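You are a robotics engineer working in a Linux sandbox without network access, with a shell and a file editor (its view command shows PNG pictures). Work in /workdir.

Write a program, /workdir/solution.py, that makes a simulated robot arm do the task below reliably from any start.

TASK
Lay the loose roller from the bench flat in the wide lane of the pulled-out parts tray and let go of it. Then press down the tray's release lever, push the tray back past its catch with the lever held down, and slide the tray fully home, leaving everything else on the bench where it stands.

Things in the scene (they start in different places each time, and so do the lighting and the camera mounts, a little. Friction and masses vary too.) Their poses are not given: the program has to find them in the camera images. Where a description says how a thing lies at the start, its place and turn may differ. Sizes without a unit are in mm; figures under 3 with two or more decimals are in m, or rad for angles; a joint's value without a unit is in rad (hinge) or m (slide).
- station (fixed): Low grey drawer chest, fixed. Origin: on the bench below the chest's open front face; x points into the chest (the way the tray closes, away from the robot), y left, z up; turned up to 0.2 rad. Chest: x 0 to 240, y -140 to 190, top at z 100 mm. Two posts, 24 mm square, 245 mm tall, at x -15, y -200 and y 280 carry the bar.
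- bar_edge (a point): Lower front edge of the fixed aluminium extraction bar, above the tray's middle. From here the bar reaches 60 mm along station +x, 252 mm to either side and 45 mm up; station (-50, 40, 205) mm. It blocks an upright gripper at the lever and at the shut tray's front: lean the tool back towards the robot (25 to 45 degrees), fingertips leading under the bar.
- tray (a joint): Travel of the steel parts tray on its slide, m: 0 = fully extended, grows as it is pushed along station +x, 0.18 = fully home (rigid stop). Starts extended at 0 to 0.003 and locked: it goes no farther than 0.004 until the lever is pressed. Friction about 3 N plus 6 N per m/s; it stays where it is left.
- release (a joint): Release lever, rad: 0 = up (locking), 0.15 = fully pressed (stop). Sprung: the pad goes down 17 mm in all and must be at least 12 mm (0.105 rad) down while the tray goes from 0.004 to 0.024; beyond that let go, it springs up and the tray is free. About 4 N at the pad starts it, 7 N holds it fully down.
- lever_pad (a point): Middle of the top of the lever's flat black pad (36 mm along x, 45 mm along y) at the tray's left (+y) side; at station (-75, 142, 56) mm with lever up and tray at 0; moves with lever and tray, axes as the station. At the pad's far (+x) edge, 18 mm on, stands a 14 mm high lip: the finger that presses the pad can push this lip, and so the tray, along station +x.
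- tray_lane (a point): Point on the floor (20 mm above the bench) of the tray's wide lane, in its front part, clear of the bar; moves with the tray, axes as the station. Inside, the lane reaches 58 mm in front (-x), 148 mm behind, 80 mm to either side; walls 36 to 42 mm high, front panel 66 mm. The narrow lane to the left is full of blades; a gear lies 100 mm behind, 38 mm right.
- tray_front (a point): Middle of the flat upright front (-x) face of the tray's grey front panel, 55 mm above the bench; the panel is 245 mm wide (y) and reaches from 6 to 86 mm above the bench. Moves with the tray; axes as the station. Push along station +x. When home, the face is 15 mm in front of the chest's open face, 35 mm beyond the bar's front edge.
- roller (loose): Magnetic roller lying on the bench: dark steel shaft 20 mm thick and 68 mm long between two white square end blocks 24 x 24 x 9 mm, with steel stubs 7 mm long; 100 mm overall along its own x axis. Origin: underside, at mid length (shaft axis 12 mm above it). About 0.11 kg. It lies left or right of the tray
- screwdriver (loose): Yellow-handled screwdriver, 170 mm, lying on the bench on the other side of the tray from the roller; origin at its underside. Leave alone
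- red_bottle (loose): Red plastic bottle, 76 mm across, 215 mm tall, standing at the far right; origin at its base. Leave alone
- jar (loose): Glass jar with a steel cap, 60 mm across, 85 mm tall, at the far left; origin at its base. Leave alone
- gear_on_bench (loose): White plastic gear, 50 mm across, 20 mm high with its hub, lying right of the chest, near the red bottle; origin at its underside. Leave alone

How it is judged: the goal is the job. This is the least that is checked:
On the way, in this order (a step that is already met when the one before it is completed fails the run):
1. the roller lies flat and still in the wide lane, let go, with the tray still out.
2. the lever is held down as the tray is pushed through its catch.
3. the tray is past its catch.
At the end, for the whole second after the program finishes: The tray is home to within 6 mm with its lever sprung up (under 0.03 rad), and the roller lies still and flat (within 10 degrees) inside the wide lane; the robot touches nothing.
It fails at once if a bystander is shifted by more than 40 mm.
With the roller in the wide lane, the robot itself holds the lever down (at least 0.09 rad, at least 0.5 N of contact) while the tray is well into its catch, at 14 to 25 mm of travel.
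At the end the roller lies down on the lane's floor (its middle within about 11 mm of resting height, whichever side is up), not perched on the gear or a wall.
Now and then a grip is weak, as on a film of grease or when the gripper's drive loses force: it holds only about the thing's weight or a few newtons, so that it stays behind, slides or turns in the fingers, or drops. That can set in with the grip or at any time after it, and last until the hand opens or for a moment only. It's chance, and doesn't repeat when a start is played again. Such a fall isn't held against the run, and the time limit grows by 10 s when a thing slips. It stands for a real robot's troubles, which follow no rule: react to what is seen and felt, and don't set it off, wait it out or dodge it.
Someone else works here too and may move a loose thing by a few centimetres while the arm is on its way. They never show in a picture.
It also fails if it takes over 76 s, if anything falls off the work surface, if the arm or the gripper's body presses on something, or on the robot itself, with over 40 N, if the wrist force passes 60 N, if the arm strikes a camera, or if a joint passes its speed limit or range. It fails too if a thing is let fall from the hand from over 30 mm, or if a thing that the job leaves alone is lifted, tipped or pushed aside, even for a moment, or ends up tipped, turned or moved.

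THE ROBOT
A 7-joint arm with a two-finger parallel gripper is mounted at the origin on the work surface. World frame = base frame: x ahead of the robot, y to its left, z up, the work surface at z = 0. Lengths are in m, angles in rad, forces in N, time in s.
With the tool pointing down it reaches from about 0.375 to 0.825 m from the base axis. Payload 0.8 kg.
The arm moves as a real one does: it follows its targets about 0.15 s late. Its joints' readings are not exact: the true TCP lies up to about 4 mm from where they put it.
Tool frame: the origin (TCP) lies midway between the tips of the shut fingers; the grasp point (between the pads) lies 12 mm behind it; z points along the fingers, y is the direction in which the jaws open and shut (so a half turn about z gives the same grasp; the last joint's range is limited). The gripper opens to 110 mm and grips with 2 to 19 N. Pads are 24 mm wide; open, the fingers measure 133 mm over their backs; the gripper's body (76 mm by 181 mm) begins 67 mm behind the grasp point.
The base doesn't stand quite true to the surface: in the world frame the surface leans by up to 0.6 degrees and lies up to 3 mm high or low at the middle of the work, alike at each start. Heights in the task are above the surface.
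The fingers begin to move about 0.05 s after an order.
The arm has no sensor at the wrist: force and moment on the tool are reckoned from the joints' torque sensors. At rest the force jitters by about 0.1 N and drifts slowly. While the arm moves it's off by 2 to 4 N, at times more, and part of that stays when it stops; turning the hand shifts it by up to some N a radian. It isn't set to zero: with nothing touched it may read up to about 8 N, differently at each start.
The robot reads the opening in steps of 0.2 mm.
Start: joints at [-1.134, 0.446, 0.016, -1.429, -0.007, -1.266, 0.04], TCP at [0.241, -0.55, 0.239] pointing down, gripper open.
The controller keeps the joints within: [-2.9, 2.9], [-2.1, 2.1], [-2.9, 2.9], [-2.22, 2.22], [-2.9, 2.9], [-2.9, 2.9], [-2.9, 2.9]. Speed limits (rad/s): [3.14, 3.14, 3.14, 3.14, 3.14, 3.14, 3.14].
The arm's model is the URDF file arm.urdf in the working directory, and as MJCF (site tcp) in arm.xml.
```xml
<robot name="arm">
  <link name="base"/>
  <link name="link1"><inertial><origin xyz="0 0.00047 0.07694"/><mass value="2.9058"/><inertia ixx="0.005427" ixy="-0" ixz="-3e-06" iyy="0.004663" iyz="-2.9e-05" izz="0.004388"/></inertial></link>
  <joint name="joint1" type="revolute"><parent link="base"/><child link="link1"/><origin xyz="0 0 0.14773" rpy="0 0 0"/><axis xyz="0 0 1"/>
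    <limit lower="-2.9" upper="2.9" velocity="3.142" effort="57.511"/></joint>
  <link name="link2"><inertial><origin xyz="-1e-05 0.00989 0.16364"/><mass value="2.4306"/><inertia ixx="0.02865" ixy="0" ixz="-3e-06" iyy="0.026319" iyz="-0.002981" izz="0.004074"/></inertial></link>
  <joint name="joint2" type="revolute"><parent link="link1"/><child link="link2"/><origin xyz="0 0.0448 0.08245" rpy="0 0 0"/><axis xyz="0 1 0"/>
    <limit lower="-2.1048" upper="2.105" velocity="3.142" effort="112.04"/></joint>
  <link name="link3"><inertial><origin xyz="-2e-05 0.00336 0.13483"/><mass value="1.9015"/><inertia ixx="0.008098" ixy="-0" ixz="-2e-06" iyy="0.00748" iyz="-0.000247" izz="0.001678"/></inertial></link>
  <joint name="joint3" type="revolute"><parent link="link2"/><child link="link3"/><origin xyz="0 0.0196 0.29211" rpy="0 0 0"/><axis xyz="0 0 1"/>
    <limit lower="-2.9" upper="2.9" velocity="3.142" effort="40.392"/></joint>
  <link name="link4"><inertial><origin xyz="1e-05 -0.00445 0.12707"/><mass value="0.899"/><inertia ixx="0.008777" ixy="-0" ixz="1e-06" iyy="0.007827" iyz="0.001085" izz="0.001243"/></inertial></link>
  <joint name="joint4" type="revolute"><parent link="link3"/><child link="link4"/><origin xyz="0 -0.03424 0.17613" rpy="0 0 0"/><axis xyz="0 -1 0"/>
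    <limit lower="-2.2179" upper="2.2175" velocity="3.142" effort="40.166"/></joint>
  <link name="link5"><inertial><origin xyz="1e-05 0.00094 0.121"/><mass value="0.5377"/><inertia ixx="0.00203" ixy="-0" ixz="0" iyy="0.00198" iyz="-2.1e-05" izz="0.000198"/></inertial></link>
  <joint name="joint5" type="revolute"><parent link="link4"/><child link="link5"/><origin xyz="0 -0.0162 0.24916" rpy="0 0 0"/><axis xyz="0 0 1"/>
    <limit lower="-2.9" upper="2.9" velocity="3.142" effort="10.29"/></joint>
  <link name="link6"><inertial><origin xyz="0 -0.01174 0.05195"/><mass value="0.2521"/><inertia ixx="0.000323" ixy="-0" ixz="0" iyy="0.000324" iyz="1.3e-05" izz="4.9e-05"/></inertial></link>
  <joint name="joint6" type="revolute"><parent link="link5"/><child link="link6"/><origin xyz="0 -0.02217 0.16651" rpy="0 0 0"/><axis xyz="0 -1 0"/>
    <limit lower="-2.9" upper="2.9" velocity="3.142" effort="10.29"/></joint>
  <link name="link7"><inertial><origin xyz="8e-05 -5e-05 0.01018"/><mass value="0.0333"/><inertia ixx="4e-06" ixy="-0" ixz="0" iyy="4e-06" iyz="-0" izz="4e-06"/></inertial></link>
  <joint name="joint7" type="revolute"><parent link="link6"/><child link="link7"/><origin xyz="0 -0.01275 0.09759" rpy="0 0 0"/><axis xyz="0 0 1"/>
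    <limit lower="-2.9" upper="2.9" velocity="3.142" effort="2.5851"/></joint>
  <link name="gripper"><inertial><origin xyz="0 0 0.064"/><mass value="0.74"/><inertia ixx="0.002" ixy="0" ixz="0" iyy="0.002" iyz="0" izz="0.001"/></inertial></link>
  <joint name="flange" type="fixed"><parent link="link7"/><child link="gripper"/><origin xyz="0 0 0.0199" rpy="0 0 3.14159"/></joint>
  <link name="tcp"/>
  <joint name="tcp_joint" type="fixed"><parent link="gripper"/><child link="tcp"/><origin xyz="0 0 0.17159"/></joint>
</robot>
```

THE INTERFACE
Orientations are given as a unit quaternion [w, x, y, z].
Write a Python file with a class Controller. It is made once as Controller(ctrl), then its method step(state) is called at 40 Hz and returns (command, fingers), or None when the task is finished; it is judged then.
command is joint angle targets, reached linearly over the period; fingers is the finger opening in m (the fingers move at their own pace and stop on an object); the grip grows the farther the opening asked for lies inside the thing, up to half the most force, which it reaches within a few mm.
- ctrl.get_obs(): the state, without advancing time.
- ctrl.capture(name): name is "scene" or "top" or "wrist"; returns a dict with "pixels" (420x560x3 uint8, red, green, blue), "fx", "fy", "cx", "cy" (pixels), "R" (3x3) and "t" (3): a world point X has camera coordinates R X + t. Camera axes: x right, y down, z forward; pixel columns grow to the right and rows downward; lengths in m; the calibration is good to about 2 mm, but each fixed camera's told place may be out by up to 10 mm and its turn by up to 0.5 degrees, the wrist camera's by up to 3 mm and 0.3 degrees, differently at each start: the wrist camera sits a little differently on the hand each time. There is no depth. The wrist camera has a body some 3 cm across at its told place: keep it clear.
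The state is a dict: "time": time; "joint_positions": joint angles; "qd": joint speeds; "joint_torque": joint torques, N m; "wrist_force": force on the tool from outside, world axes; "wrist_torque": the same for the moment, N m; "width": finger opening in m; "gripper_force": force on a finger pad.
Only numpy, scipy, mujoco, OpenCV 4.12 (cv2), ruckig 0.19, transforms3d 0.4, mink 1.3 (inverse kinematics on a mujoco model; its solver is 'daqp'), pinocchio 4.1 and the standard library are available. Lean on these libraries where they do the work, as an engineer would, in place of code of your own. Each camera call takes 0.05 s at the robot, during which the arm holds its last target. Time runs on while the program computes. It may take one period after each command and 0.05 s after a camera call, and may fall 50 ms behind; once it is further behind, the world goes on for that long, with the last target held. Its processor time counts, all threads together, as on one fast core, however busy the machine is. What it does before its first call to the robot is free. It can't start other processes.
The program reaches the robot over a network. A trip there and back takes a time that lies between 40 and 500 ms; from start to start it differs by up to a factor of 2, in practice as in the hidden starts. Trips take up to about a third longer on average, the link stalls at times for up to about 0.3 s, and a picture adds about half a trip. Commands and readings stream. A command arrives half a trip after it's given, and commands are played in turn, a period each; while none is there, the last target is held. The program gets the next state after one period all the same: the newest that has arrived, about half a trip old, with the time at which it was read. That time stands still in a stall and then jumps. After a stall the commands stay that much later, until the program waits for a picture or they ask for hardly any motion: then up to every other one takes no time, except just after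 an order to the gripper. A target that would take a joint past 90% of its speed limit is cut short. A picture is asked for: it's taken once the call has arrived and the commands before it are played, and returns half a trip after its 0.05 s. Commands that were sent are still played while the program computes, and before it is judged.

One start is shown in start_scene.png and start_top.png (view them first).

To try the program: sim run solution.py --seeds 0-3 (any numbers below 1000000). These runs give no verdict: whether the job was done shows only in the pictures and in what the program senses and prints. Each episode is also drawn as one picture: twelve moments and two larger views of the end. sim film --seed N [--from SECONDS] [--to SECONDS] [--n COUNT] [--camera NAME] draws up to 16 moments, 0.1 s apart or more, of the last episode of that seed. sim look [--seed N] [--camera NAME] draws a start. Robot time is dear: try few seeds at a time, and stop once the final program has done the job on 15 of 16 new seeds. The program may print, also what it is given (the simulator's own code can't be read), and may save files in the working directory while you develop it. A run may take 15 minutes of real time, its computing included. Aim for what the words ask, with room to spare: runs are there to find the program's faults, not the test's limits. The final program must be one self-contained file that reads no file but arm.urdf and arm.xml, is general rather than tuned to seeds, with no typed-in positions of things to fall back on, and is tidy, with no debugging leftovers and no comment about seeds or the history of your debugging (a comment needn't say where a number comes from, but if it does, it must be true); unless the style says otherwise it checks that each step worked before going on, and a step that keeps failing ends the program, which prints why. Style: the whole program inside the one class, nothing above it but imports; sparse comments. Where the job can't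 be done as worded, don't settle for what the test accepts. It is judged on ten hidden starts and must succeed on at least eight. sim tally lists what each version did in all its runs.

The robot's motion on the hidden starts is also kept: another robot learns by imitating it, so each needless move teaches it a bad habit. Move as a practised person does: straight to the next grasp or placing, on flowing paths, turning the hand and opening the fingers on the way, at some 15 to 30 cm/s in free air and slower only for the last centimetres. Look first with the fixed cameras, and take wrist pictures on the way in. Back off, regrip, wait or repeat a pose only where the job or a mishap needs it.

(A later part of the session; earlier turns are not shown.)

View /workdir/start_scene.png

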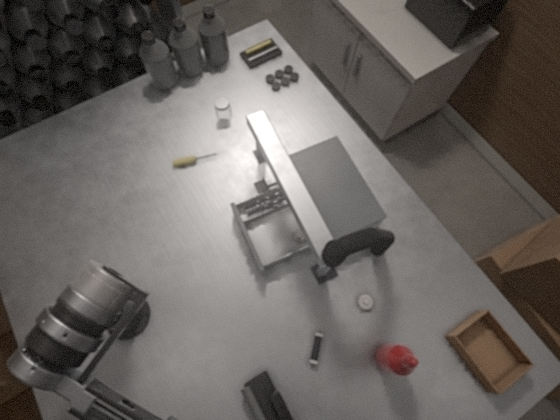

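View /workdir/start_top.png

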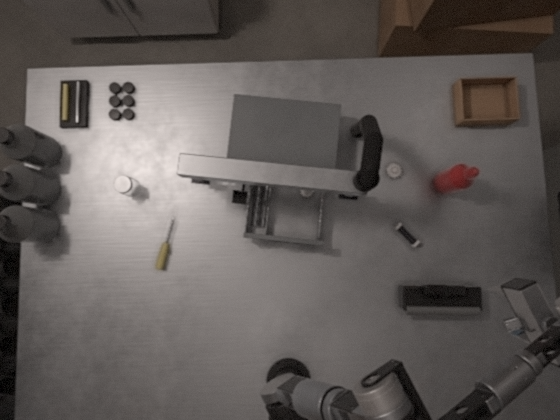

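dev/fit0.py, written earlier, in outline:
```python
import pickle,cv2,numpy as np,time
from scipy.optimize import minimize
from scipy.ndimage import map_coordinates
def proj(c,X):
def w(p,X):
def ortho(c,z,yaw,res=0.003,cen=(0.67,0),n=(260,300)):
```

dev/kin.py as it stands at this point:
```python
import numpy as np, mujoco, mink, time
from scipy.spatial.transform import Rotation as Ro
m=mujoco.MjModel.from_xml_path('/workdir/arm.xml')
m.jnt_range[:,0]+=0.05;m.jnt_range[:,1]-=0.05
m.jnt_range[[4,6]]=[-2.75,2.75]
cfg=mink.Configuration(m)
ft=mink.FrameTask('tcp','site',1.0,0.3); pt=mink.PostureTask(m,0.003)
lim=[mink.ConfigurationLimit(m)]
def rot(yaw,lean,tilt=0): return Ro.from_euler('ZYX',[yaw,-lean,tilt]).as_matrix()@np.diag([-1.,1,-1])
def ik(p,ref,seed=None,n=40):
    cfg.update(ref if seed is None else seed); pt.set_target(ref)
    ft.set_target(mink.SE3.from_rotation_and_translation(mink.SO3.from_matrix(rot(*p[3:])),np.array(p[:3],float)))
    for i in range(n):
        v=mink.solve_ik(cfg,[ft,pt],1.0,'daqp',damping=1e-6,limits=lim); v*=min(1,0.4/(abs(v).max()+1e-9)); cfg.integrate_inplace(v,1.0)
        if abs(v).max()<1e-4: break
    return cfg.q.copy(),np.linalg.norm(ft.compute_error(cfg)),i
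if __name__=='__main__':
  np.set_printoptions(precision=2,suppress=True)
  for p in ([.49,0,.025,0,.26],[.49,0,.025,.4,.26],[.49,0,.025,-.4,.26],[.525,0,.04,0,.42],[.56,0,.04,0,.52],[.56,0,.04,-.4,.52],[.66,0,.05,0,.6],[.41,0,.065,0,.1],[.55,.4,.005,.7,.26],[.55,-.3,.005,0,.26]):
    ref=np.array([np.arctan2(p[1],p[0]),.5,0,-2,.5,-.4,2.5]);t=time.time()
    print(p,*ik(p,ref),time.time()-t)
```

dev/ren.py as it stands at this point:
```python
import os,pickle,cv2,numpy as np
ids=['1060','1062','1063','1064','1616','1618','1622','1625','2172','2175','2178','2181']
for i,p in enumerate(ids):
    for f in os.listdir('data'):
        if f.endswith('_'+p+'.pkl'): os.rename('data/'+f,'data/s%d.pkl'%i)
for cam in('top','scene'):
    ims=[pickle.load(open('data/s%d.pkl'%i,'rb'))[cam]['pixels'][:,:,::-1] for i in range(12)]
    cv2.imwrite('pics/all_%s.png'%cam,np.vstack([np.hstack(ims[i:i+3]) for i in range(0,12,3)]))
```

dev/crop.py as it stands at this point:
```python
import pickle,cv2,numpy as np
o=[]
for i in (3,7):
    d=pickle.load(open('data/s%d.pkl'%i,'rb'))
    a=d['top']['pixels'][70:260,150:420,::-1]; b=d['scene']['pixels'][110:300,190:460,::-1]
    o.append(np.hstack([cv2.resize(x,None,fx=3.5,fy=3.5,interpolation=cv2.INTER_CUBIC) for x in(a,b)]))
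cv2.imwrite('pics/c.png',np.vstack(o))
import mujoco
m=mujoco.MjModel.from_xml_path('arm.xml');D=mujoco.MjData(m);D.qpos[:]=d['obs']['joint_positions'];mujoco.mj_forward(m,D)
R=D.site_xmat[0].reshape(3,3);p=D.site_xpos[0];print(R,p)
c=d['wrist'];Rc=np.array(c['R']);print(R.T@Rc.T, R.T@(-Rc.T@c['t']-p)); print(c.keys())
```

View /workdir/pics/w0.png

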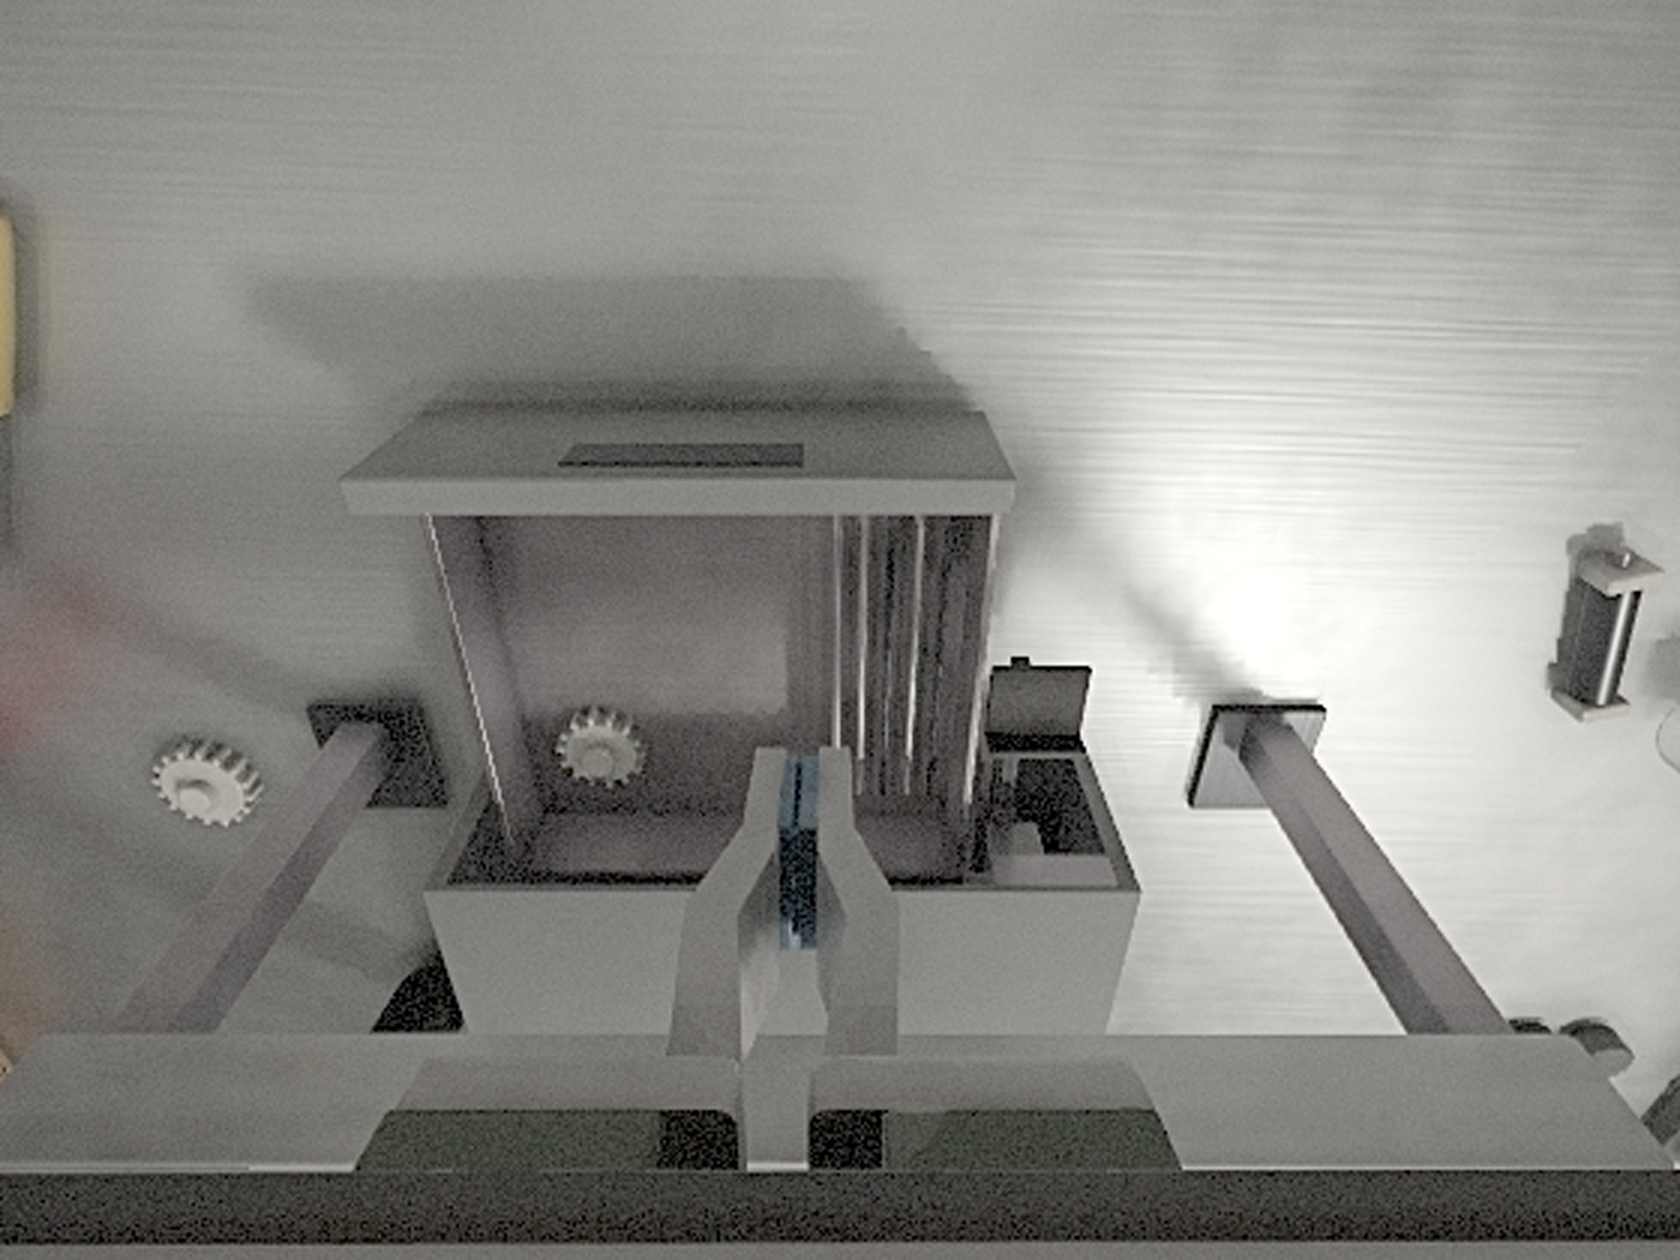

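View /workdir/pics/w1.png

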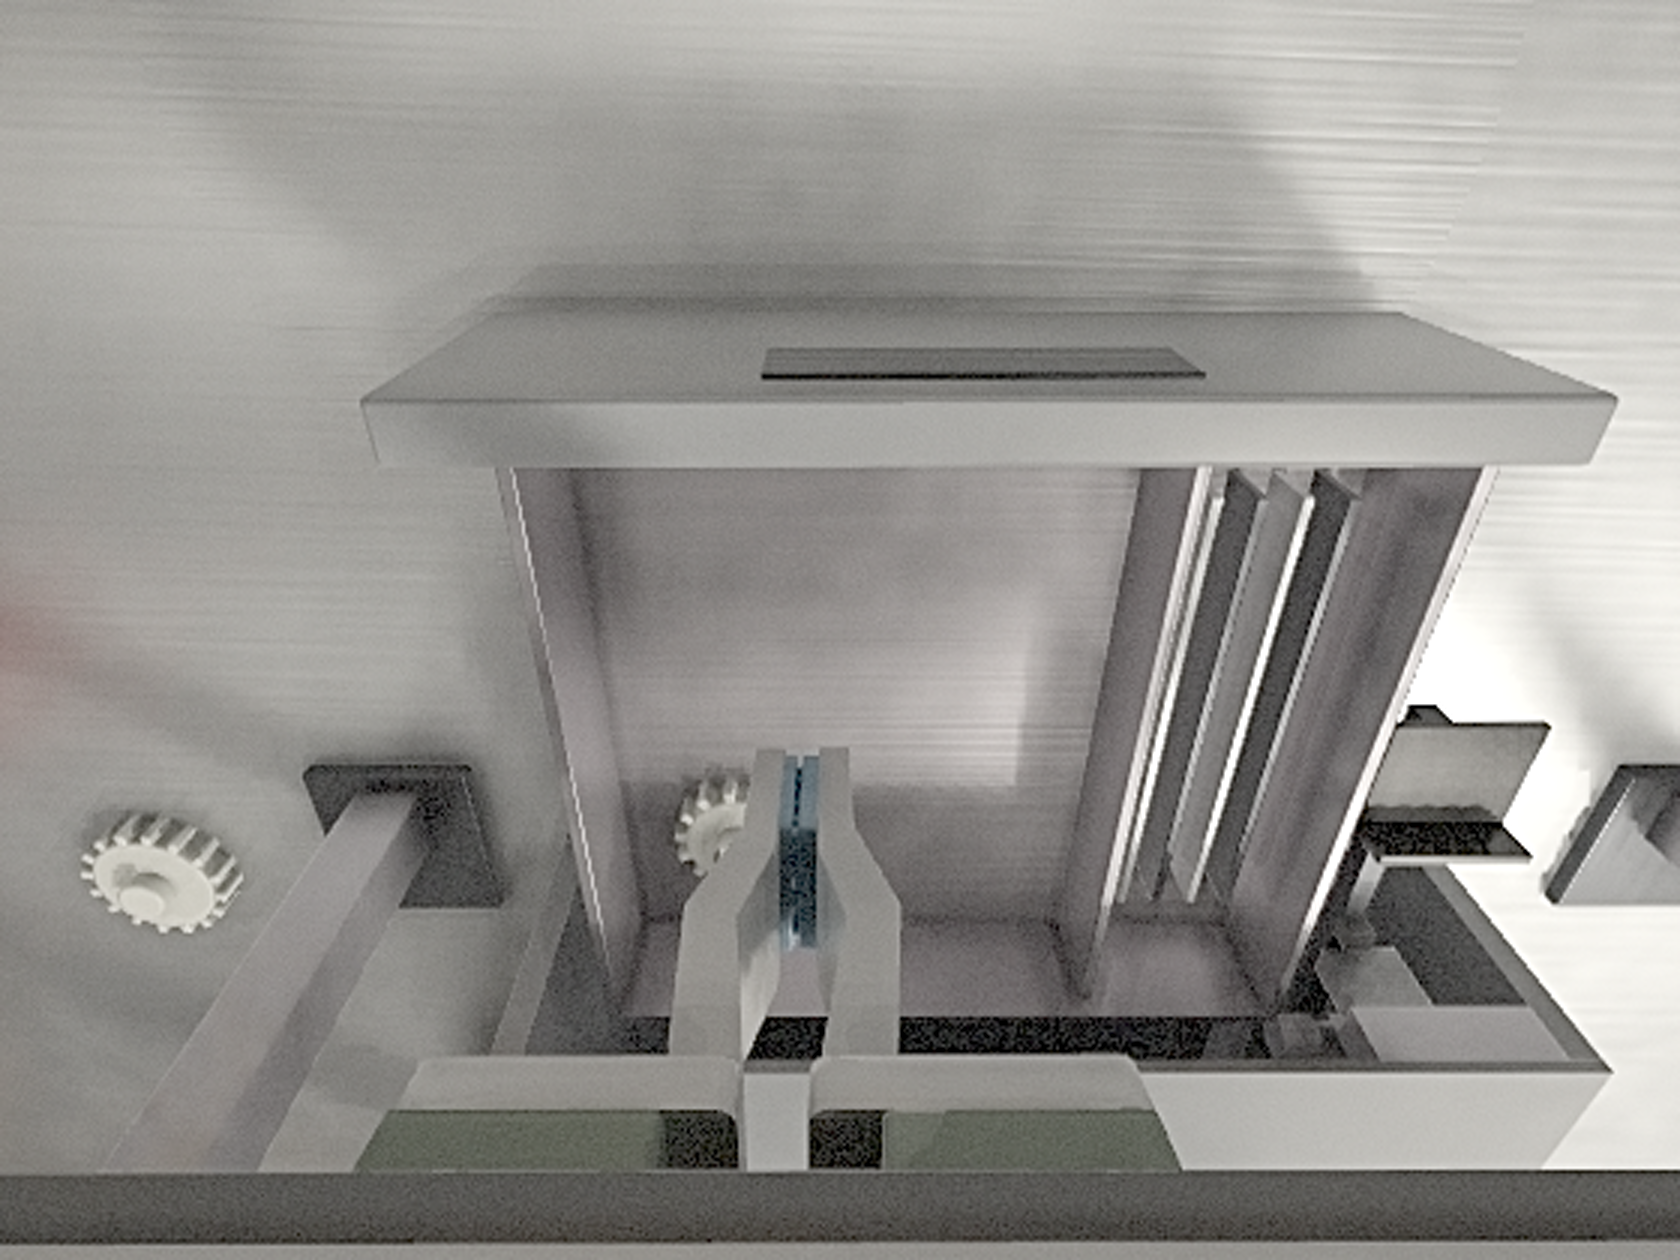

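```bash
cd /workdir; cat > dev/exm2.py <<'E'
import sys; sys.path.insert(0,'dev')
import pickle,cv2,numpy as np
from fit0 import proj,w
from scipy.optimize import least_squares
np.set_printoptions(precision=1,suppress=True)
log,pics=pickle.load(open('data/ex.pkl','rb'))
W=[p[1] for p in pics if p[0]=='wrist'][1:3]
u=lambda p:(np.array(p,float)-1)/3
K=[(0,[0,-140,100],(426,892)),(0,[0,190,100],(1140,892)),(1,[0,190,100],(1612,1072)),(0,[-93,164.5,56],(1091,668)),(1,[-93,164.5,56],(1550,726)),(0,[0,190,0],(1082,740))][:5]
r=least_squares(lambda p:np.concatenate([proj(W[i],w(p,np.array(X)/1e3)+[0,0,p[3]])-u(q) for i,X,q in K]),[.62,-.045,.03,0]);p=r.x;print(p*1e3,r.fun)
def tri(a,b):
    r=least_squares(lambda X:np.concatenate([proj(W[i],w(p,X/1e3)+[0,0,p[3]])-u(q) for i,q in enumerate((a,b))]),[-100,0,50.]);return r.x,r.fun
def bp(i,a,z):
    return least_squares(lambda X:proj(W[i],w(p,np.r_[X,z]/1e3)+[0,0,p[3]])-u(a),[-100,0.]).x
for n,a,b,z in [('panel top front R',(342,480),(362,402),86),('L',(1015,480),(1617,399),86),('top back R',(352,513),(380,465),86),('L',(1010,513),(1590,463),86),('bot L',(981,412),(1402,313),6),
 ('foot R fr R',(308,708),(305,772),6),('fr L',(420,708),(472,770),6),('back L',(446,806),(502,906),6),('footL front R',(1213,708),(1619,768),6),('back R',(1190,805),(1550,902),6),
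 ('label',(559,464),(762,376),67),('label',(803,464),(1205,376),67),('label',(803,444),(1170,348),43),('lip',(1088,753),(1530,860),70),('gear',(600,755),(600,755),35)]:
    print(n,*tri(a,b),bp(0,a,z),bp(1,b,z))
for a in [(497,467),(512,467),(1195,467),(1212,467),(1483,467),(1497,467)]: print(bp(1,a,62))
print(bp(0,(1325,708),6))
E
python dev/exm2.py
```

```text
[627.1 -36.   43.3  -1.9] [-0.3  0.4  0.3 -1.  -0.5 -0.2  0.  -0.   0.4  0.6]
panel top front R [-199.3 -124.4   90.9] [-1.2 -0.3  0.6  0.2] [-196.9 -126.2] [-197.9 -127.4]
L [-195.6  115.1   85.5] [-0.1 -0.8  0.1  0.5] [-194.8  115.2] [-196.   114.5]
top back R [-185.1 -126.8   86.6] [-1.  -0.6  0.6  0.3] [-184.1 -126.3] [-185.1 -127.5]
L [-183.1  114.3   86.8] [-0.1 -0.7  0.   0.4] [-182.   114.6] [-183.1  114.9]
bot L [-196.1  113.4   11.7] [-0.1 -0.3  0.   0.2] [-193.9  114.4] [-195.1  116.8]
foot R fr R [ -33.  -234.4    0.2] [-0.6 -0.   0.4  0. ] [ -37.2 -229.3] [ -37.9 -230.4]
fr L [ -31.6 -173.6   -1.6] [ 0.4 -0.3 -0.2  0.2] [ -36.6 -169.9] [ -38.3 -169.2]
back L [  31.8 -172.1    7.2] [-0.1  0.1  0.1 -0.1] [  32.7 -172.5] [  33.2 -172.9]
footL front R [-30.3 252.6   0.7] [ 0.1 -0.6 -0.1  0.4] [-33.  249.9] [-35.4 246.4]
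back R [ 37.3 252.9   3.6] [ 0.  -0.2 -0.   0.1] [ 35.5 251.6] [ 34.4 250.1]
label [-199.3  -50.5   76.6] [-0.2 -0.5  0.1  0.3] [-195.   -53.4] [-196.9  -51.3]
label [-198.1   38.8   75.4] [-0.1 -0.5  0.1  0.3] [-194.2   38.6] [-195.9   42.2]
label [-198.5   38.2   55. ] [-0.2 -0.6  0.1  0.4] [-193.4   38. ] [-195.7   42.6]
lip [-54.5 165.5  68.7] [-0.   0.1  0.  -0.1] [-55.7 165. ] [-55.7 164.1]
gear [ 1121712.4  -467468.  -1369742.4] [-0.4 -0.5  0.4  0.5] [-27.7 -69.3] [ -68.5 -111.6]
[-175.3 -113.6]
[-175.3 -110.2]
[-173.7   46.3]
[-173.6   50.2]
[-173.   112.1]
[-173.   115.3]
[-32.5 309.1]
```

```bash
cd /workdir; cat > dev/vis.py <<'E'
import itertools
import cv2
import numpy as np
from scipy.spatial.transform import Rotation


class Vision:
    # Boxes are (x0, x1, y0, y1, z0, z1), in the station's or the roller's frame.
    FIXED = 1e-3 * np.array([
        (0, 240, -140, 190, 0, 100),      # chest
        (-50, 10, -212, 292, 205, 250),   # bar
        (-27, -3, -212, -188, 5, 205),    # posts
        (-27, -3, 268, 292, 5, 205),
        (-35, 35, -230, -170, 0, 5),      # feet
        (-35, 35, 250, 310, 0, 5)])
    TRAY = 1e-3 * np.array([
        (-195, -183, -128, 117, 6, 86),   # front panel
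        (-196, -195, -51, 39, 55, 75),    # label
        (-183, 26, -114, -111, 14, 62),   # walls
        (-183, 26, 48, 51, 20, 56),
        (-183, 26, 112, 115, 14, 62),
        (-183, 26, -111, 112, 14, 20),    # floor
        (-93, -57, 119.5, 164.5, 53, 56), # lever pad
        (-57, -54, 119.5, 164.5, 56, 70)])  # lip
    BLOCKS = 1e-3 * np.array([(-43, -34, -12, 12, -12, 12), (34, 43, -12, 12, -12, 12)])
    SHAFT = 1e-3 * np.array([(-34, 34, -8, 8, -8, 8)])

    @staticmethod
    def rot(poses):
        """Rotation of poses (x, y, z, yaw, pitch); positive pitch raises the +x end."""
        poses = np.asarray(poses)
        return Rotation.from_euler('ZY', poses[..., 3:5] * (1, -1)).as_matrix()

    def to_world(self, pose, points):
        return np.asarray(points) @ self.rot(pose).T + pose[:3]

    def to_local(self, pose, points):
        return (np.asarray(points) - pose[:3]) @ self.rot(pose)

    @staticmethod
    def project(view, points):
        p = points @ view['R'].T + view['t']
        return p[..., :2] / np.maximum(p[..., 2:], 0.01) * (view['fx'], view['fy']) + (view['cx'], view['cy'])

    def prepare(self, view):
        view = dict(view, R=np.array(view['R']), t=np.array(view['t']))
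        view['eye'] = -view['R'].T @ view['t']
        grey = np.log(view['pixels'].astype(np.float32) @ np.full(3, 1 / 3, np.float32) + 20)
        view['grey'] = grey = cv2.GaussianBlur(grey, (0, 0), 0.7)
        gx, gy = (cv2.Sobel(grey, cv2.CV_32F, *d, scale=0.125) for d in ((1, 0), (0, 1)))
        # Edge directions as doubled angles: blind to polarity, and noise averages out.
        norm = gx * gx + gy * gy + 0.035 ** 2
        view['edges'] = {0: cv2.merge([(gx * gx - gy * gy) / norm, 2 * gx * gy / norm])}
        return view

    @staticmethod
    def edge_field(view, blur):
        fields = view['edges']
        if blur not in fields:
            fields[blur] = cv2.GaussianBlur(fields[0], (0, 0), blur) - 0.5 * cv2.blur(fields[0], (int(4 * blur) * 2 + 5,) * 2)
        return fields[blur]

    @staticmethod
    def box_edges(boxes, spacing):
        points, tangents = [], []
        for box in boxes.reshape(-1, 3, 2):
            for axis in range(3):
                n = int(round((box[axis, 1] - box[axis, 0]) / spacing))
                along = box[axis, 0] + (np.arange(n) + 0.5) * (box[axis, 1] - box[axis, 0]) / max(n, 1)
                grid = np.meshgrid(*[along if k == axis else box[k] for k in range(3)])
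                points.append(np.stack(grid, -1).reshape(-1, 3))
                tangents.append(np.tile(np.eye(3)[axis], (4 * n, 1)))
        return np.vstack(points), np.vstack(tangents)

    @staticmethod
    def visible(points, eye, boxes):
        ray = (eye - points + 1e-9)[:, None]
        a = (boxes[:, 0::2] + 3e-4 - points[:, None]) / ray
        b = (boxes[:, 1::2] - 3e-4 - points[:, None]) / ray
        enter, leave = np.minimum(a, b).max(2), np.maximum(a, b).min(2)
        return ~((enter < leave) & (leave > 0) & (enter < 1)).any(1)

    def tray_boxes(self, travel):
        return self.TRAY + (travel, travel, 0, 0, 0, 0)

    def station_outline(self, view, pose, spacing, travel=0.0, part=None):
        boxes = np.vstack([self.FIXED, self.tray_boxes(travel)])
        points, tangents = self.box_edges(boxes if part is None else part, spacing)
        keep = self.visible(points, self.to_local(pose, view['eye']), boxes)
        pixel = self.project(view, self.to_world(pose, points))
        keep &= ((pixel > 0) & (pixel < view['grey'].shape[::-1])).all(1)
        return points[keep], tangents[keep]

    def roller_outline(self, view, pose):
        eye = self.to_local(pose, view['eye'])
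        points, tangents = self.box_edges(self.BLOCKS, 0.005)
        side = np.cross(eye, (1, 0, 0))
        side *= 0.01 / np.linalg.norm(side)
        shaft = np.linspace((-0.032, 0, 0), (0.032, 0, 0), 16)
        points = np.vstack([points, shaft + side, shaft - side])
        tangents = np.vstack([tangents, np.tile((1, 0, 0), (32, 1))])
        keep = self.visible(points, eye, np.vstack([self.BLOCKS, self.SHAFT]))
        return points[keep], tangents[keep]

    def match(self, view, outline, poses, blur):
        """Mean agreement of an outline with the picture's edges, for each pose."""
        points, tangents = (a.astype(np.float32).T for a in outline)
        turn = (view['R'] @ self.rot(poses)).astype(np.float32)
        p = turn @ points + (poses[:, :3] @ view['R'].T + view['t']).astype(np.float32)[:, :, None]
        d = turn @ tangents
        depth = np.maximum(p[:, 2], 0.01)
        x, y = p[:, 0] / depth, p[:, 1] / depth
        dx, dy = d[:, 0] - x * d[:, 2], d[:, 1] - y * d[:, 2]
        field = cv2.remap(self.edge_field(view, blur), x * float(view['fx']) + float(view['cx']),
                          y * float(view['fy']) + float(view['cy']), cv2.INTER_LINEAR)
        agree = (field[..., 0] * (dy * dy - dx * dx) - field[..., 1] * 2 * dx * dy) / (dx * dx + dy * dy + 0.01)
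        return agree.mean(1)

    def climb(self, view, outline, pose, steps, blurs):
        """Pattern search along the rows of steps, halving them with each blur."""
        moves = np.array(list(itertools.product((0, -1, 1), repeat=len(steps)))) @ steps
        for blur in blurs:
            for _ in range(8):
                scores = self.match(view, outline, pose + moves, blur)
                best = scores.argmax()
                pose = pose + moves[best]
                if best == 0:
                    break
            moves = moves / 2
        return pose, scores[best]

    def search_station(self, view):
        xs, ys = np.arange(0.5, 0.8, 0.009), np.arange(-0.3, 0.3, 0.009)
        outline = self.station_outline(view, np.array([xs.mean(), 0, 0, 0, 0]), 0.035)
        found = []
        for yaw in np.arange(-0.2, 0.21, 0.05):
            poses = np.array([(x, y, 0, yaw, 0) for x in xs for y in ys])
            scores = self.match(view, outline, poses, 1.6)
            found += [(scores[k], poses[k]) for k in np.argsort(-scores)[:2]]
        found.sort(key=lambda f: -f[0])
        return [pose for _, pose in found[:6]]

    def fit_station(self, view, pose):
        steps = np.diag([0.005, 0.005, 0, 0.015, 0])[[0, 1, 3]]
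        return self.climb(view, self.station_outline(view, pose, 0.015), pose, steps, (1.6, 0.8, 0.8))

    def roller_guesses(self, view, centre, reach, height, count):
        """Places where a dark shaft runs between two bright blocks, at one height."""
        cell = 0.003
        xs, ys = (np.arange(c - r, c + r, cell) for c, r in zip(centre, reach))
        plane = np.stack(np.meshgrid(xs, ys, [height], indexing='ij'), -1)[:, :, 0]
        pixel = self.project(view, plane).astype(np.float32)
        flat = cv2.remap(view['grey'], pixel, None, cv2.INTER_LINEAR, borderMode=cv2.BORDER_REPLICATE)
        flat = cv2.GaussianBlur(flat, (0, 0), 0.7)
        padded = cv2.copyMakeBorder(flat, 16, 16, 16, 16, cv2.BORDER_REPLICATE)
        best, best_yaw = np.full_like(flat, -9), np.zeros_like(flat)
        for yaw in np.arange(-9, 9) * np.pi / 18:
            c, s = np.cos(yaw), np.sin(yaw)

            def mean(us, vs):
                shifts = [(16 + round((u * c - v * s) / 3), 16 + round((u * s + v * c) / 3)) for u in us for v in vs]
                return sum(padded[i:i + len(xs), j:j + len(ys)] for i, j in shifts) / len(shifts)

            shaft = np.maximum(mean((-24, -12), (-5, 0, 5)), mean((12, 24), (-5, 0, 5)))
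            ends = np.minimum(mean((-39,), (-7, 0, 7)), mean((39,), (-7, 0, 7)))
            sides = np.minimum(mean((-22, 0, 22), (-17,)), mean((-22, 0, 22), (17,)))
            score = ends - shaft + 0.5 * np.minimum(sides - shaft, ends - shaft)
            best_yaw[score > best] = yaw
            best = np.maximum(best, score)
        peaks = np.argwhere((best == cv2.dilate(best, np.ones((7, 7)))) & (best > 0.05))
        peaks = sorted(map(tuple, peaks), key=lambda k: -best[k])[:count]
        return [(np.array([*plane[k], best_yaw[k], 0]), best[k]) for k in peaks]
E
cat > dev/t1.py <<'E'
import sys,time,pickle; sys.path.insert(0,'dev')
from vis import *
np.set_printoptions(precision=3,suppress=True); cv2.setNumThreads(1)
V=Vision(); ims=[]
for i in range(12):
    d=pickle.load(open('data/s%d.pkl'%i,'rb')); t=time.process_time()
    top,sc=V.prepare(d['top']),V.prepare(d['scene'])
    r=sorted([V.fit_station(top,p) for p in V.search_station(top)],key=lambda f:-f[1]); p=r[0][0]
    g=np.array([(x,y,0,0,0) for x in np.arange(-.03,.031,.005) for y in np.arange(-.03,.031,.005)])+p
    p2,s2=V.fit_station(sc,g[V.match(sc,V.station_outline(sc,p,.02),g,1.6).argmax()]); t1=time.process_time()
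    print(i,p,np.array([f[1] for f in r]),p2-p,round(s2,3),round(t1-t,2))
    R=[]
    for q,s in V.roller_guesses(top,(.55,0),(.27,.62),.012,6):
        q,e=V.climb(top,V.roller_outline(top,q),q,np.diag([.002,.002,0,.06,0])[[0,1,3]],(.8,.8)); R.append((s,e,q))
    print('    ',[(round(float(a),2),round(float(b),2)) for a,b,_ in R],R[0][2],V.to_local(p,R[0][2][:3]),round(R[0][2][3]-p[3],2),round(time.process_time()-t1,2))
    im=cv2.resize(top['pixels'][:,:,::-1],None,fx=2,fy=2)
    for P,o,col in [(p,V.station_outline(top,p,.01),(0,255,0))]+[(q,V.roller_outline(top,q),(0,0,255) if k==0 else (255,0,0)) for k,(a,b,q) in enumerate(R)]:
        for u in V.project(top,V.to_world(P,o[0])): cv2.circle(im,(int(u[0]*2+1),int(u[1]*2+1)),1,col,-1)
    ims.append(im[130:600,200:900])
cv2.imwrite('pics/c.png',np.vstack([np.hstack(ims[i:i+3]) for i in range(0,12,3)]))
E
python dev/t1.py
```

View /workdir/pics/c.png

```text
0 [ 0.644 -0.058  0.    -0.196  0.   ] [0.329 0.329 0.329 0.328 0.321 0.32 ] [-0.004  0.     0.     0.     0.   ] 0.302 0.23
     [(0.89, 0.16), (0.88, 0.26), (0.71, 0.12), (0.69, 0.12), (0.69, 0.25), (0.66, 0.11)] [ 0.626 -0.3    0.012  0.518  0.   ] [ 0.03  -0.241  0.012] 0.71 0.02
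1 [0.66  0.002 0.    0.18  0.   ] [0.351 0.35  0.35  0.35  0.337 0.328] [ 0.011 -0.011  0.     0.     0.   ] 0.283 0.13
     [(0.9, 0.28), (0.77, 0.18), (0.76, 0.08), (0.6, 0.06), (0.56, 0.13), (0.52, 0.21)] [ 0.503 -0.28   0.012  0.09   0.   ] [-0.204 -0.249  0.012] -0.09 0.02
2 [ 0.67  -0.095  0.    -0.164  0.   ] [0.316 0.316 0.315 0.31  0.307 0.307] [-0.014  0.005  0.     0.     0.   ] 0.302 0.13
     [(0.91, 0.35), (0.75, 0.07), (0.66, 0.06), (0.66, 0.19), (0.65, 0.08), (0.65, 0.03)] [0.554 0.363 0.012 0.445 0.   ] [-0.189  0.433  0.012] 0.61 0.02
3 [ 0.626 -0.047  0.     0.037  0.   ] [0.372 0.372 0.372 0.368 0.368 0.368] [-0.004  0.008  0.    -0.004  0.   ] 0.32 0.13
     [(1.25, 0.27), (0.77, 0.14), (0.76, 0.11), (0.7, 0.04), (0.68, 0.21), (0.65, 0.13)] [0.53  0.378 0.012 0.145 0.   ] [-0.08   0.428  0.012] 0.11 0.02
4 [ 0.679 -0.035  0.    -0.171  0.   ] [0.278 0.278 0.278 0.278 0.277 0.273] [ 0.    -0.002  0.     0.007  0.   ] 0.251 0.15
     [(1.14, 0.26), (1.0, 0.17), (0.99, 0.16), (0.81, 0.22), (0.79, 0.21), (0.66, 0.15)] [ 0.497 -0.235  0.012  0.205  0.   ] [-0.145 -0.228  0.012] 0.38 0.02
5 [ 0.645  0.097  0.    -0.09   0.   ] [0.349 0.345 0.344 0.342 0.342 0.332] [-0.001 -0.001  0.     0.011  0.   ] 0.338 0.15
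     [(0.77, 0.31), (0.7, 0.26), (0.64, 0.19), (0.63, 0.19), (0.61, 0.21), (0.55, 0.09)] [ 0.475 -0.245  0.012  0.145  0.   ] [-0.139 -0.356  0.012] 0.23 0.02
6 [ 0.658 -0.143  0.    -0.046  0.   ] [0.276 0.276 0.276 0.275 0.269 0.265] [0.003 0.006 0.    0.004 0.   ] 0.2 0.15
     [(0.91, 0.26), (0.69, 0.04), (0.65, -0.03), (0.63, 0.04), (0.6, 0.16), (0.59, 0.11)] [ 0.383 -0.268  0.012 -0.524  0.   ] [-0.269 -0.138  0.012] -0.48 0.02
7 [ 0.636 -0.048  0.    -0.103  0.   ] [0.322 0.321 0.321 0.32  0.319 0.319] [-0.005  0.004  0.    -0.011  0.   ] 0.29 0.15
     [(0.95, 0.16), (0.91, 0.31), (0.89, 0.07), (0.84, 0.18), (0.77, 0.19), (0.74, 0.08)] [ 0.622 -0.303  0.012 -1.631  0.   ] [ 0.012 -0.255  0.012] -1.53 0.02
8 [0.634 0.042 0.    0.115 0.   ] [0.412 0.405 0.404 0.404 0.404 0.403] [0.01  0.    0.    0.007 0.   ] 0.271 0.16
     [(1.06, 0.31), (1.01, 0.07), (1.01, 0.05), (0.98, 0.08), (0.91, 0.23), (0.89, 0.16)] [ 0.514 -0.234  0.012 -0.115  0.   ] [-0.15  -0.26   0.012] -0.23 0.03
9 [ 0.601 -0.143  0.     0.112  0.   ] [0.379 0.379 0.379 0.379 0.375 0.37 ] [-0.015  0.001  0.     0.     0.   ] 0.308 0.15
     [(1.03, 0.28), (0.86, -0.01), (0.75, -0.06), (0.7, 0.07), (0.66, 0.14), (0.66, 0.08)] [ 0.538  0.262  0.012 -0.319  0.   ] [-0.017  0.409  0.012] -0.43 0.02
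10 [ 0.683 -0.049  0.    -0.143  0.   ] [0.308 0.307 0.307 0.307 0.307 0.303] [ 0.01   0.003  0.    -0.004  0.   ] 0.261 0.15
     [(0.81, 0.09), (0.8, 0.28), (0.77, 0.19), (0.76, 0.14), (0.72, 0.13), (0.59, 0.21)] [ 0.777 -0.317  0.012 -2.171  0.   ] [ 0.132 -0.252  0.012] -2.03 0.02
11 [ 0.602 -0.121  0.    -0.188  0.   ] [0.366 0.363 0.359 0.359 0.358 0.358] [ 0.004 -0.004  0.     0.008  0.   ] 0.256 0.14
     [(1.02, 0.11), (0.98, 0.29), (0.81, 0.17), (0.77, 0.08), (0.76, 0.18), (0.66, 0.09)] [ 0.729 -0.399  0.012 -1.203  0.   ] [ 0.177 -0.249  0.012] -1.02 0.03
```

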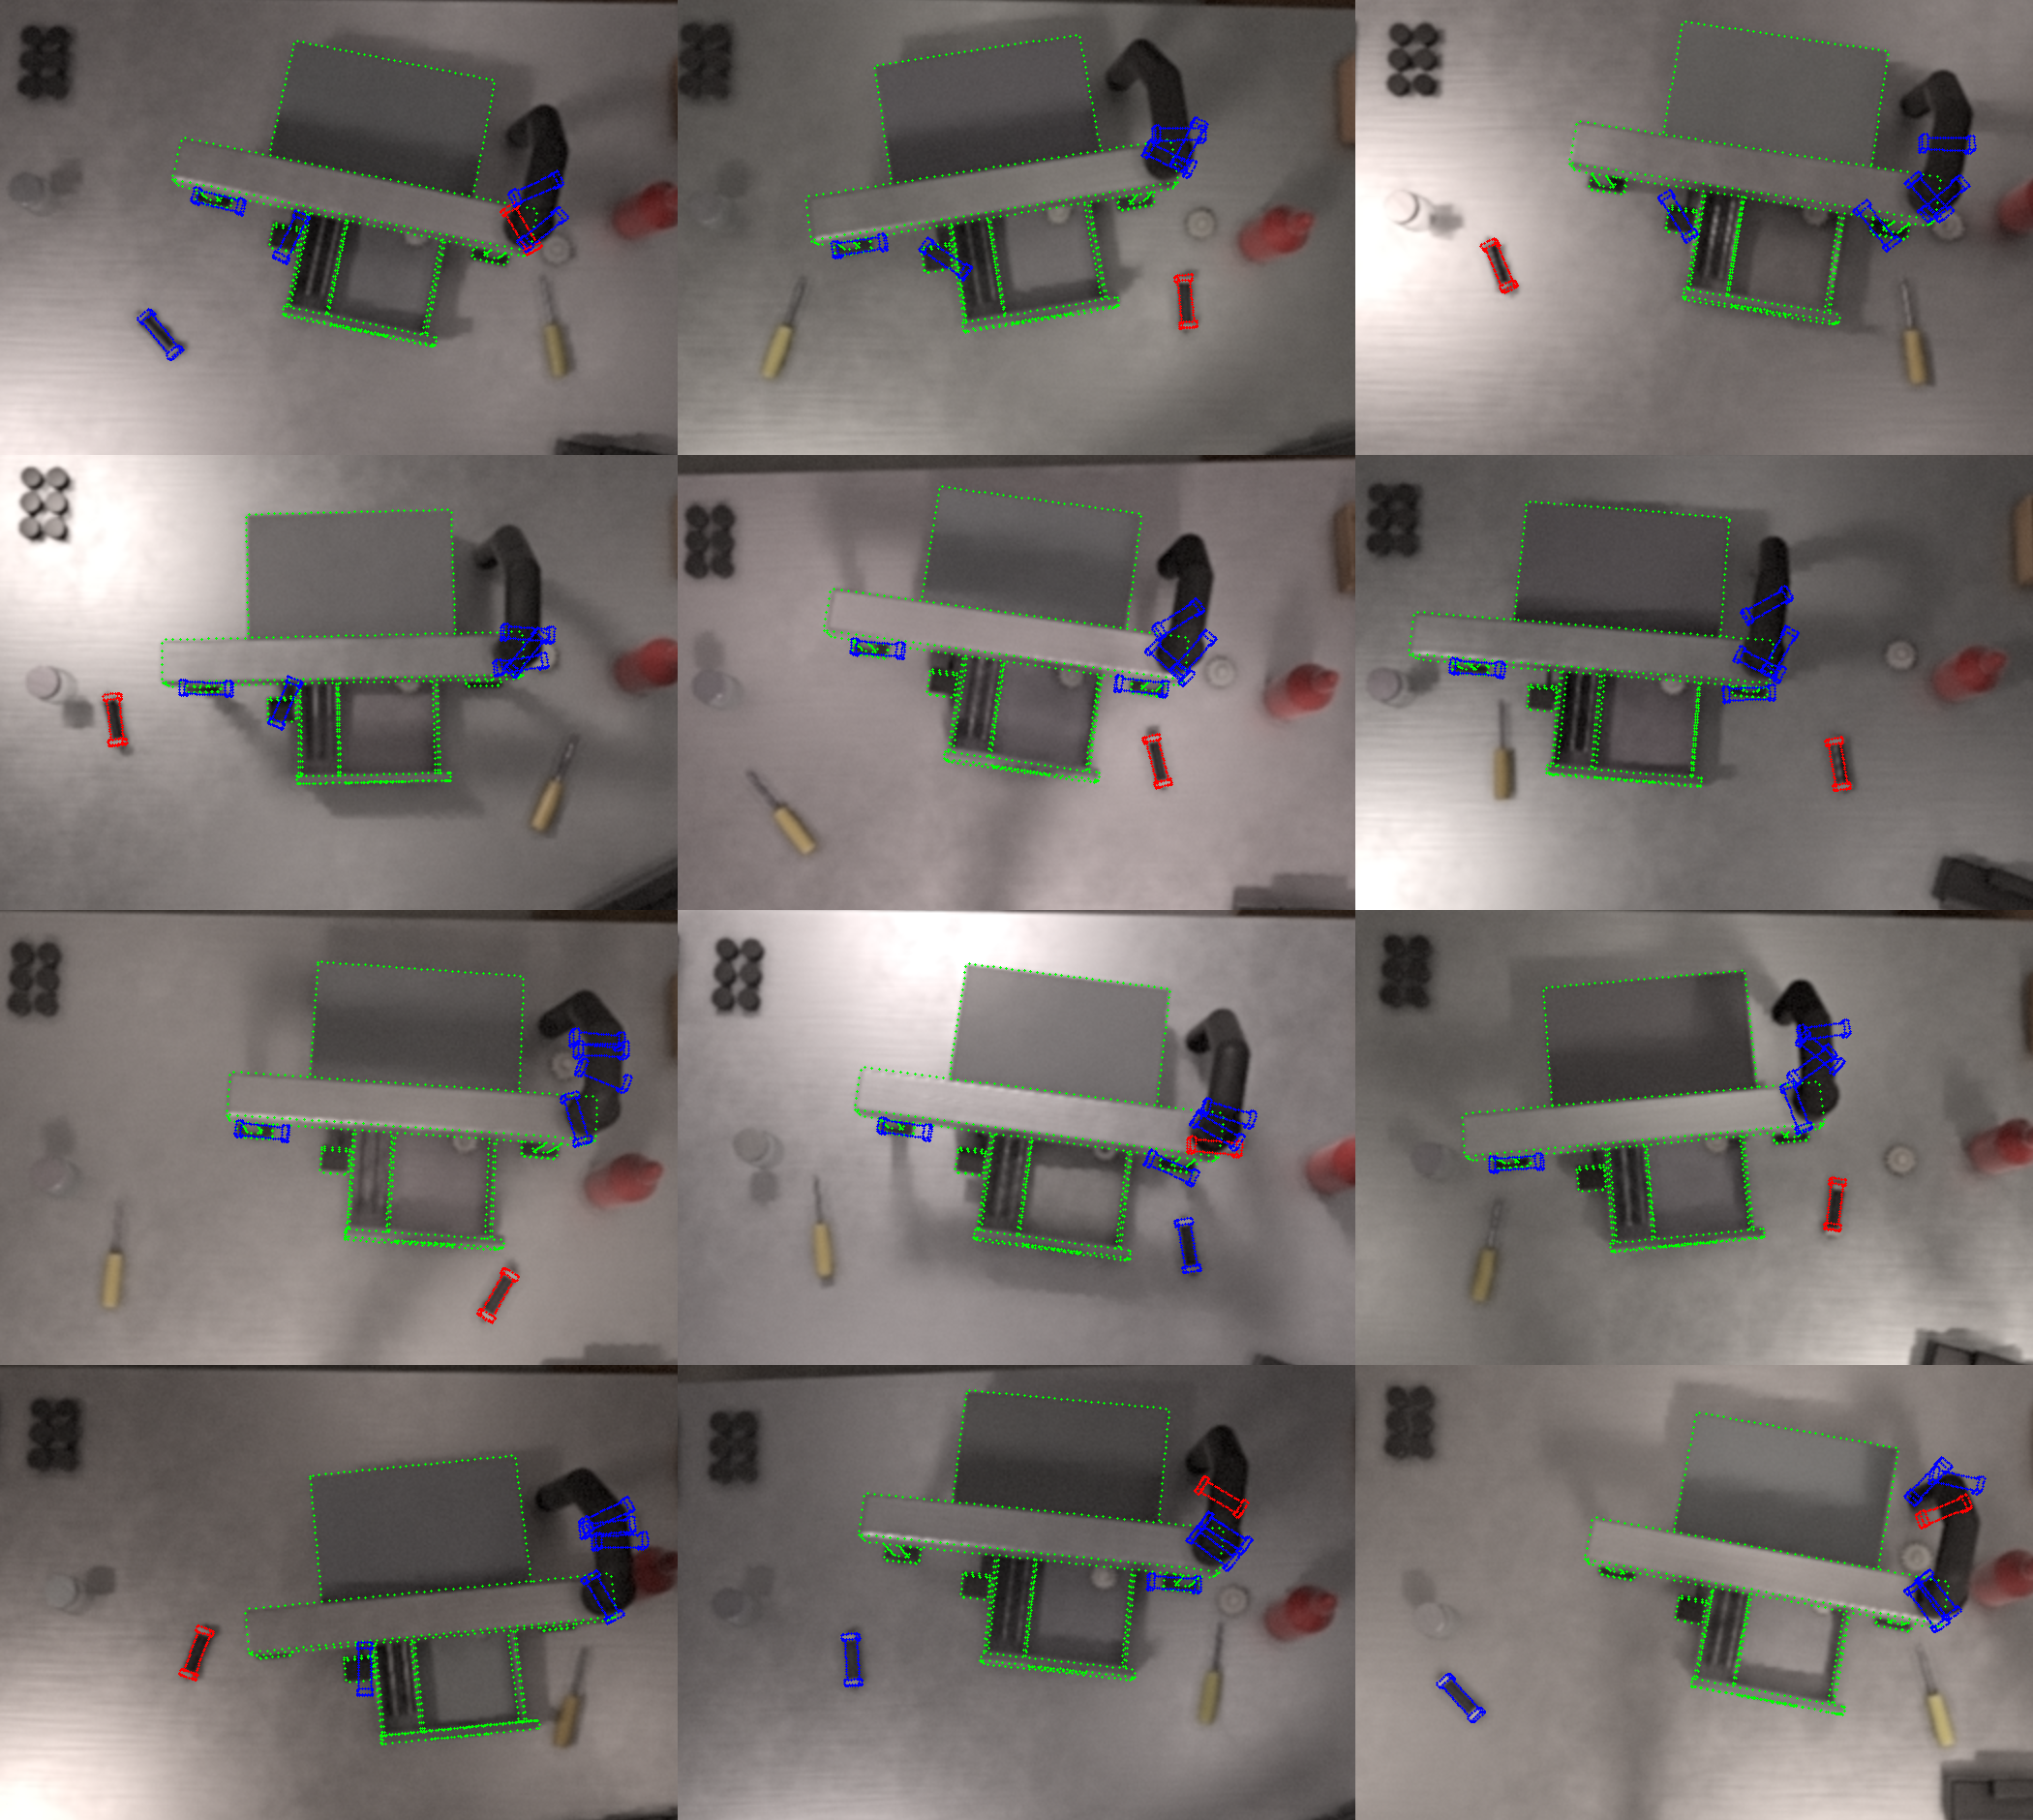

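```bash
cd /workdir; cat > dev/exg2.py <<'E'
import sys; sys.path.insert(0,'dev')
import pickle,numpy as np,mujoco
from kin import m
from fit0 import proj
from scipy.optimize import least_squares
log,pics=pickle.load(open('data/ex.pkl','rb'))
D=mujoco.MjData(m); V=[]
for n,c,o in [p for p in pics if p[0]!='wrist'][:4]:
    D.qpos[:]=o['joint_positions']; mujoco.mj_kinematics(m,D); p=D.site_xpos[0].copy();R=D.site_xmat[0].reshape(3,3).copy()
    ce=proj(c,np.array([0,0,-.09])@R.T+p); V.append((n,c,p,R,np.array([int(ce[0]-90),int(ce[1]-80)])))
O={0:dict(FL=(262,168),BL=(62,270),FR=(632,625),BR=(412,778),LR=(470,838),T=(686,256),HL=(447,288),HR=(510,350)),
2:dict(FL=(178,403),FR=(778,413),BL=(198,668),BR=(842,662),LR=(765,697),T=(420,132),HL=(475,343),HR=(570,350)),
1:dict(FL=(218,405),FR=(750,410),BL=(218,622),BR=(762,622),T=(470,138),HL=(475,368),HR=(547,370)),
3:dict(FR=(650,192),BR=(828,303),BL=(575,722),T=(260,250))}
del O[0]['LR']
def res(a):
    xt,zf,zb,w,xl,hx,hz,hw=a[:8]; r=[]
    P=dict(FL=(xt,w,zf),FR=(xt,-w,zf),BL=(xt,w,zb),BR=(xt,-w,zb),LR=(xl,-w,zb),T=(-12,0,0),HL=(hx,hw,hz),HR=(hx,-hw,hz))
    for i,o in O.items():
        n,c,p,R,x0=V[i]; e=a[8:11] if n=='scene' else a[11:14]
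        for k,u in o.items(): r+=list(proj(c,np.array(P[k])/1e3@R.T+p+e/1e3)-x0-np.array(u)/5)
    return np.r_[r,a[8:]/8]
r=least_squares(res,np.r_[-20,-95,-170,90,20,-56,-85,12,np.zeros(6)]);print(r.x.round(1),abs(r.fun).max())
E
python dev/exg2.py
```

```text
[ -22.9 -100.  -172.5   87.    13.6  -54.2  -95.6   12.3   -1.2    0.4
   -5.2    1.9   -5.4    4.5] 1.854497652691947
```

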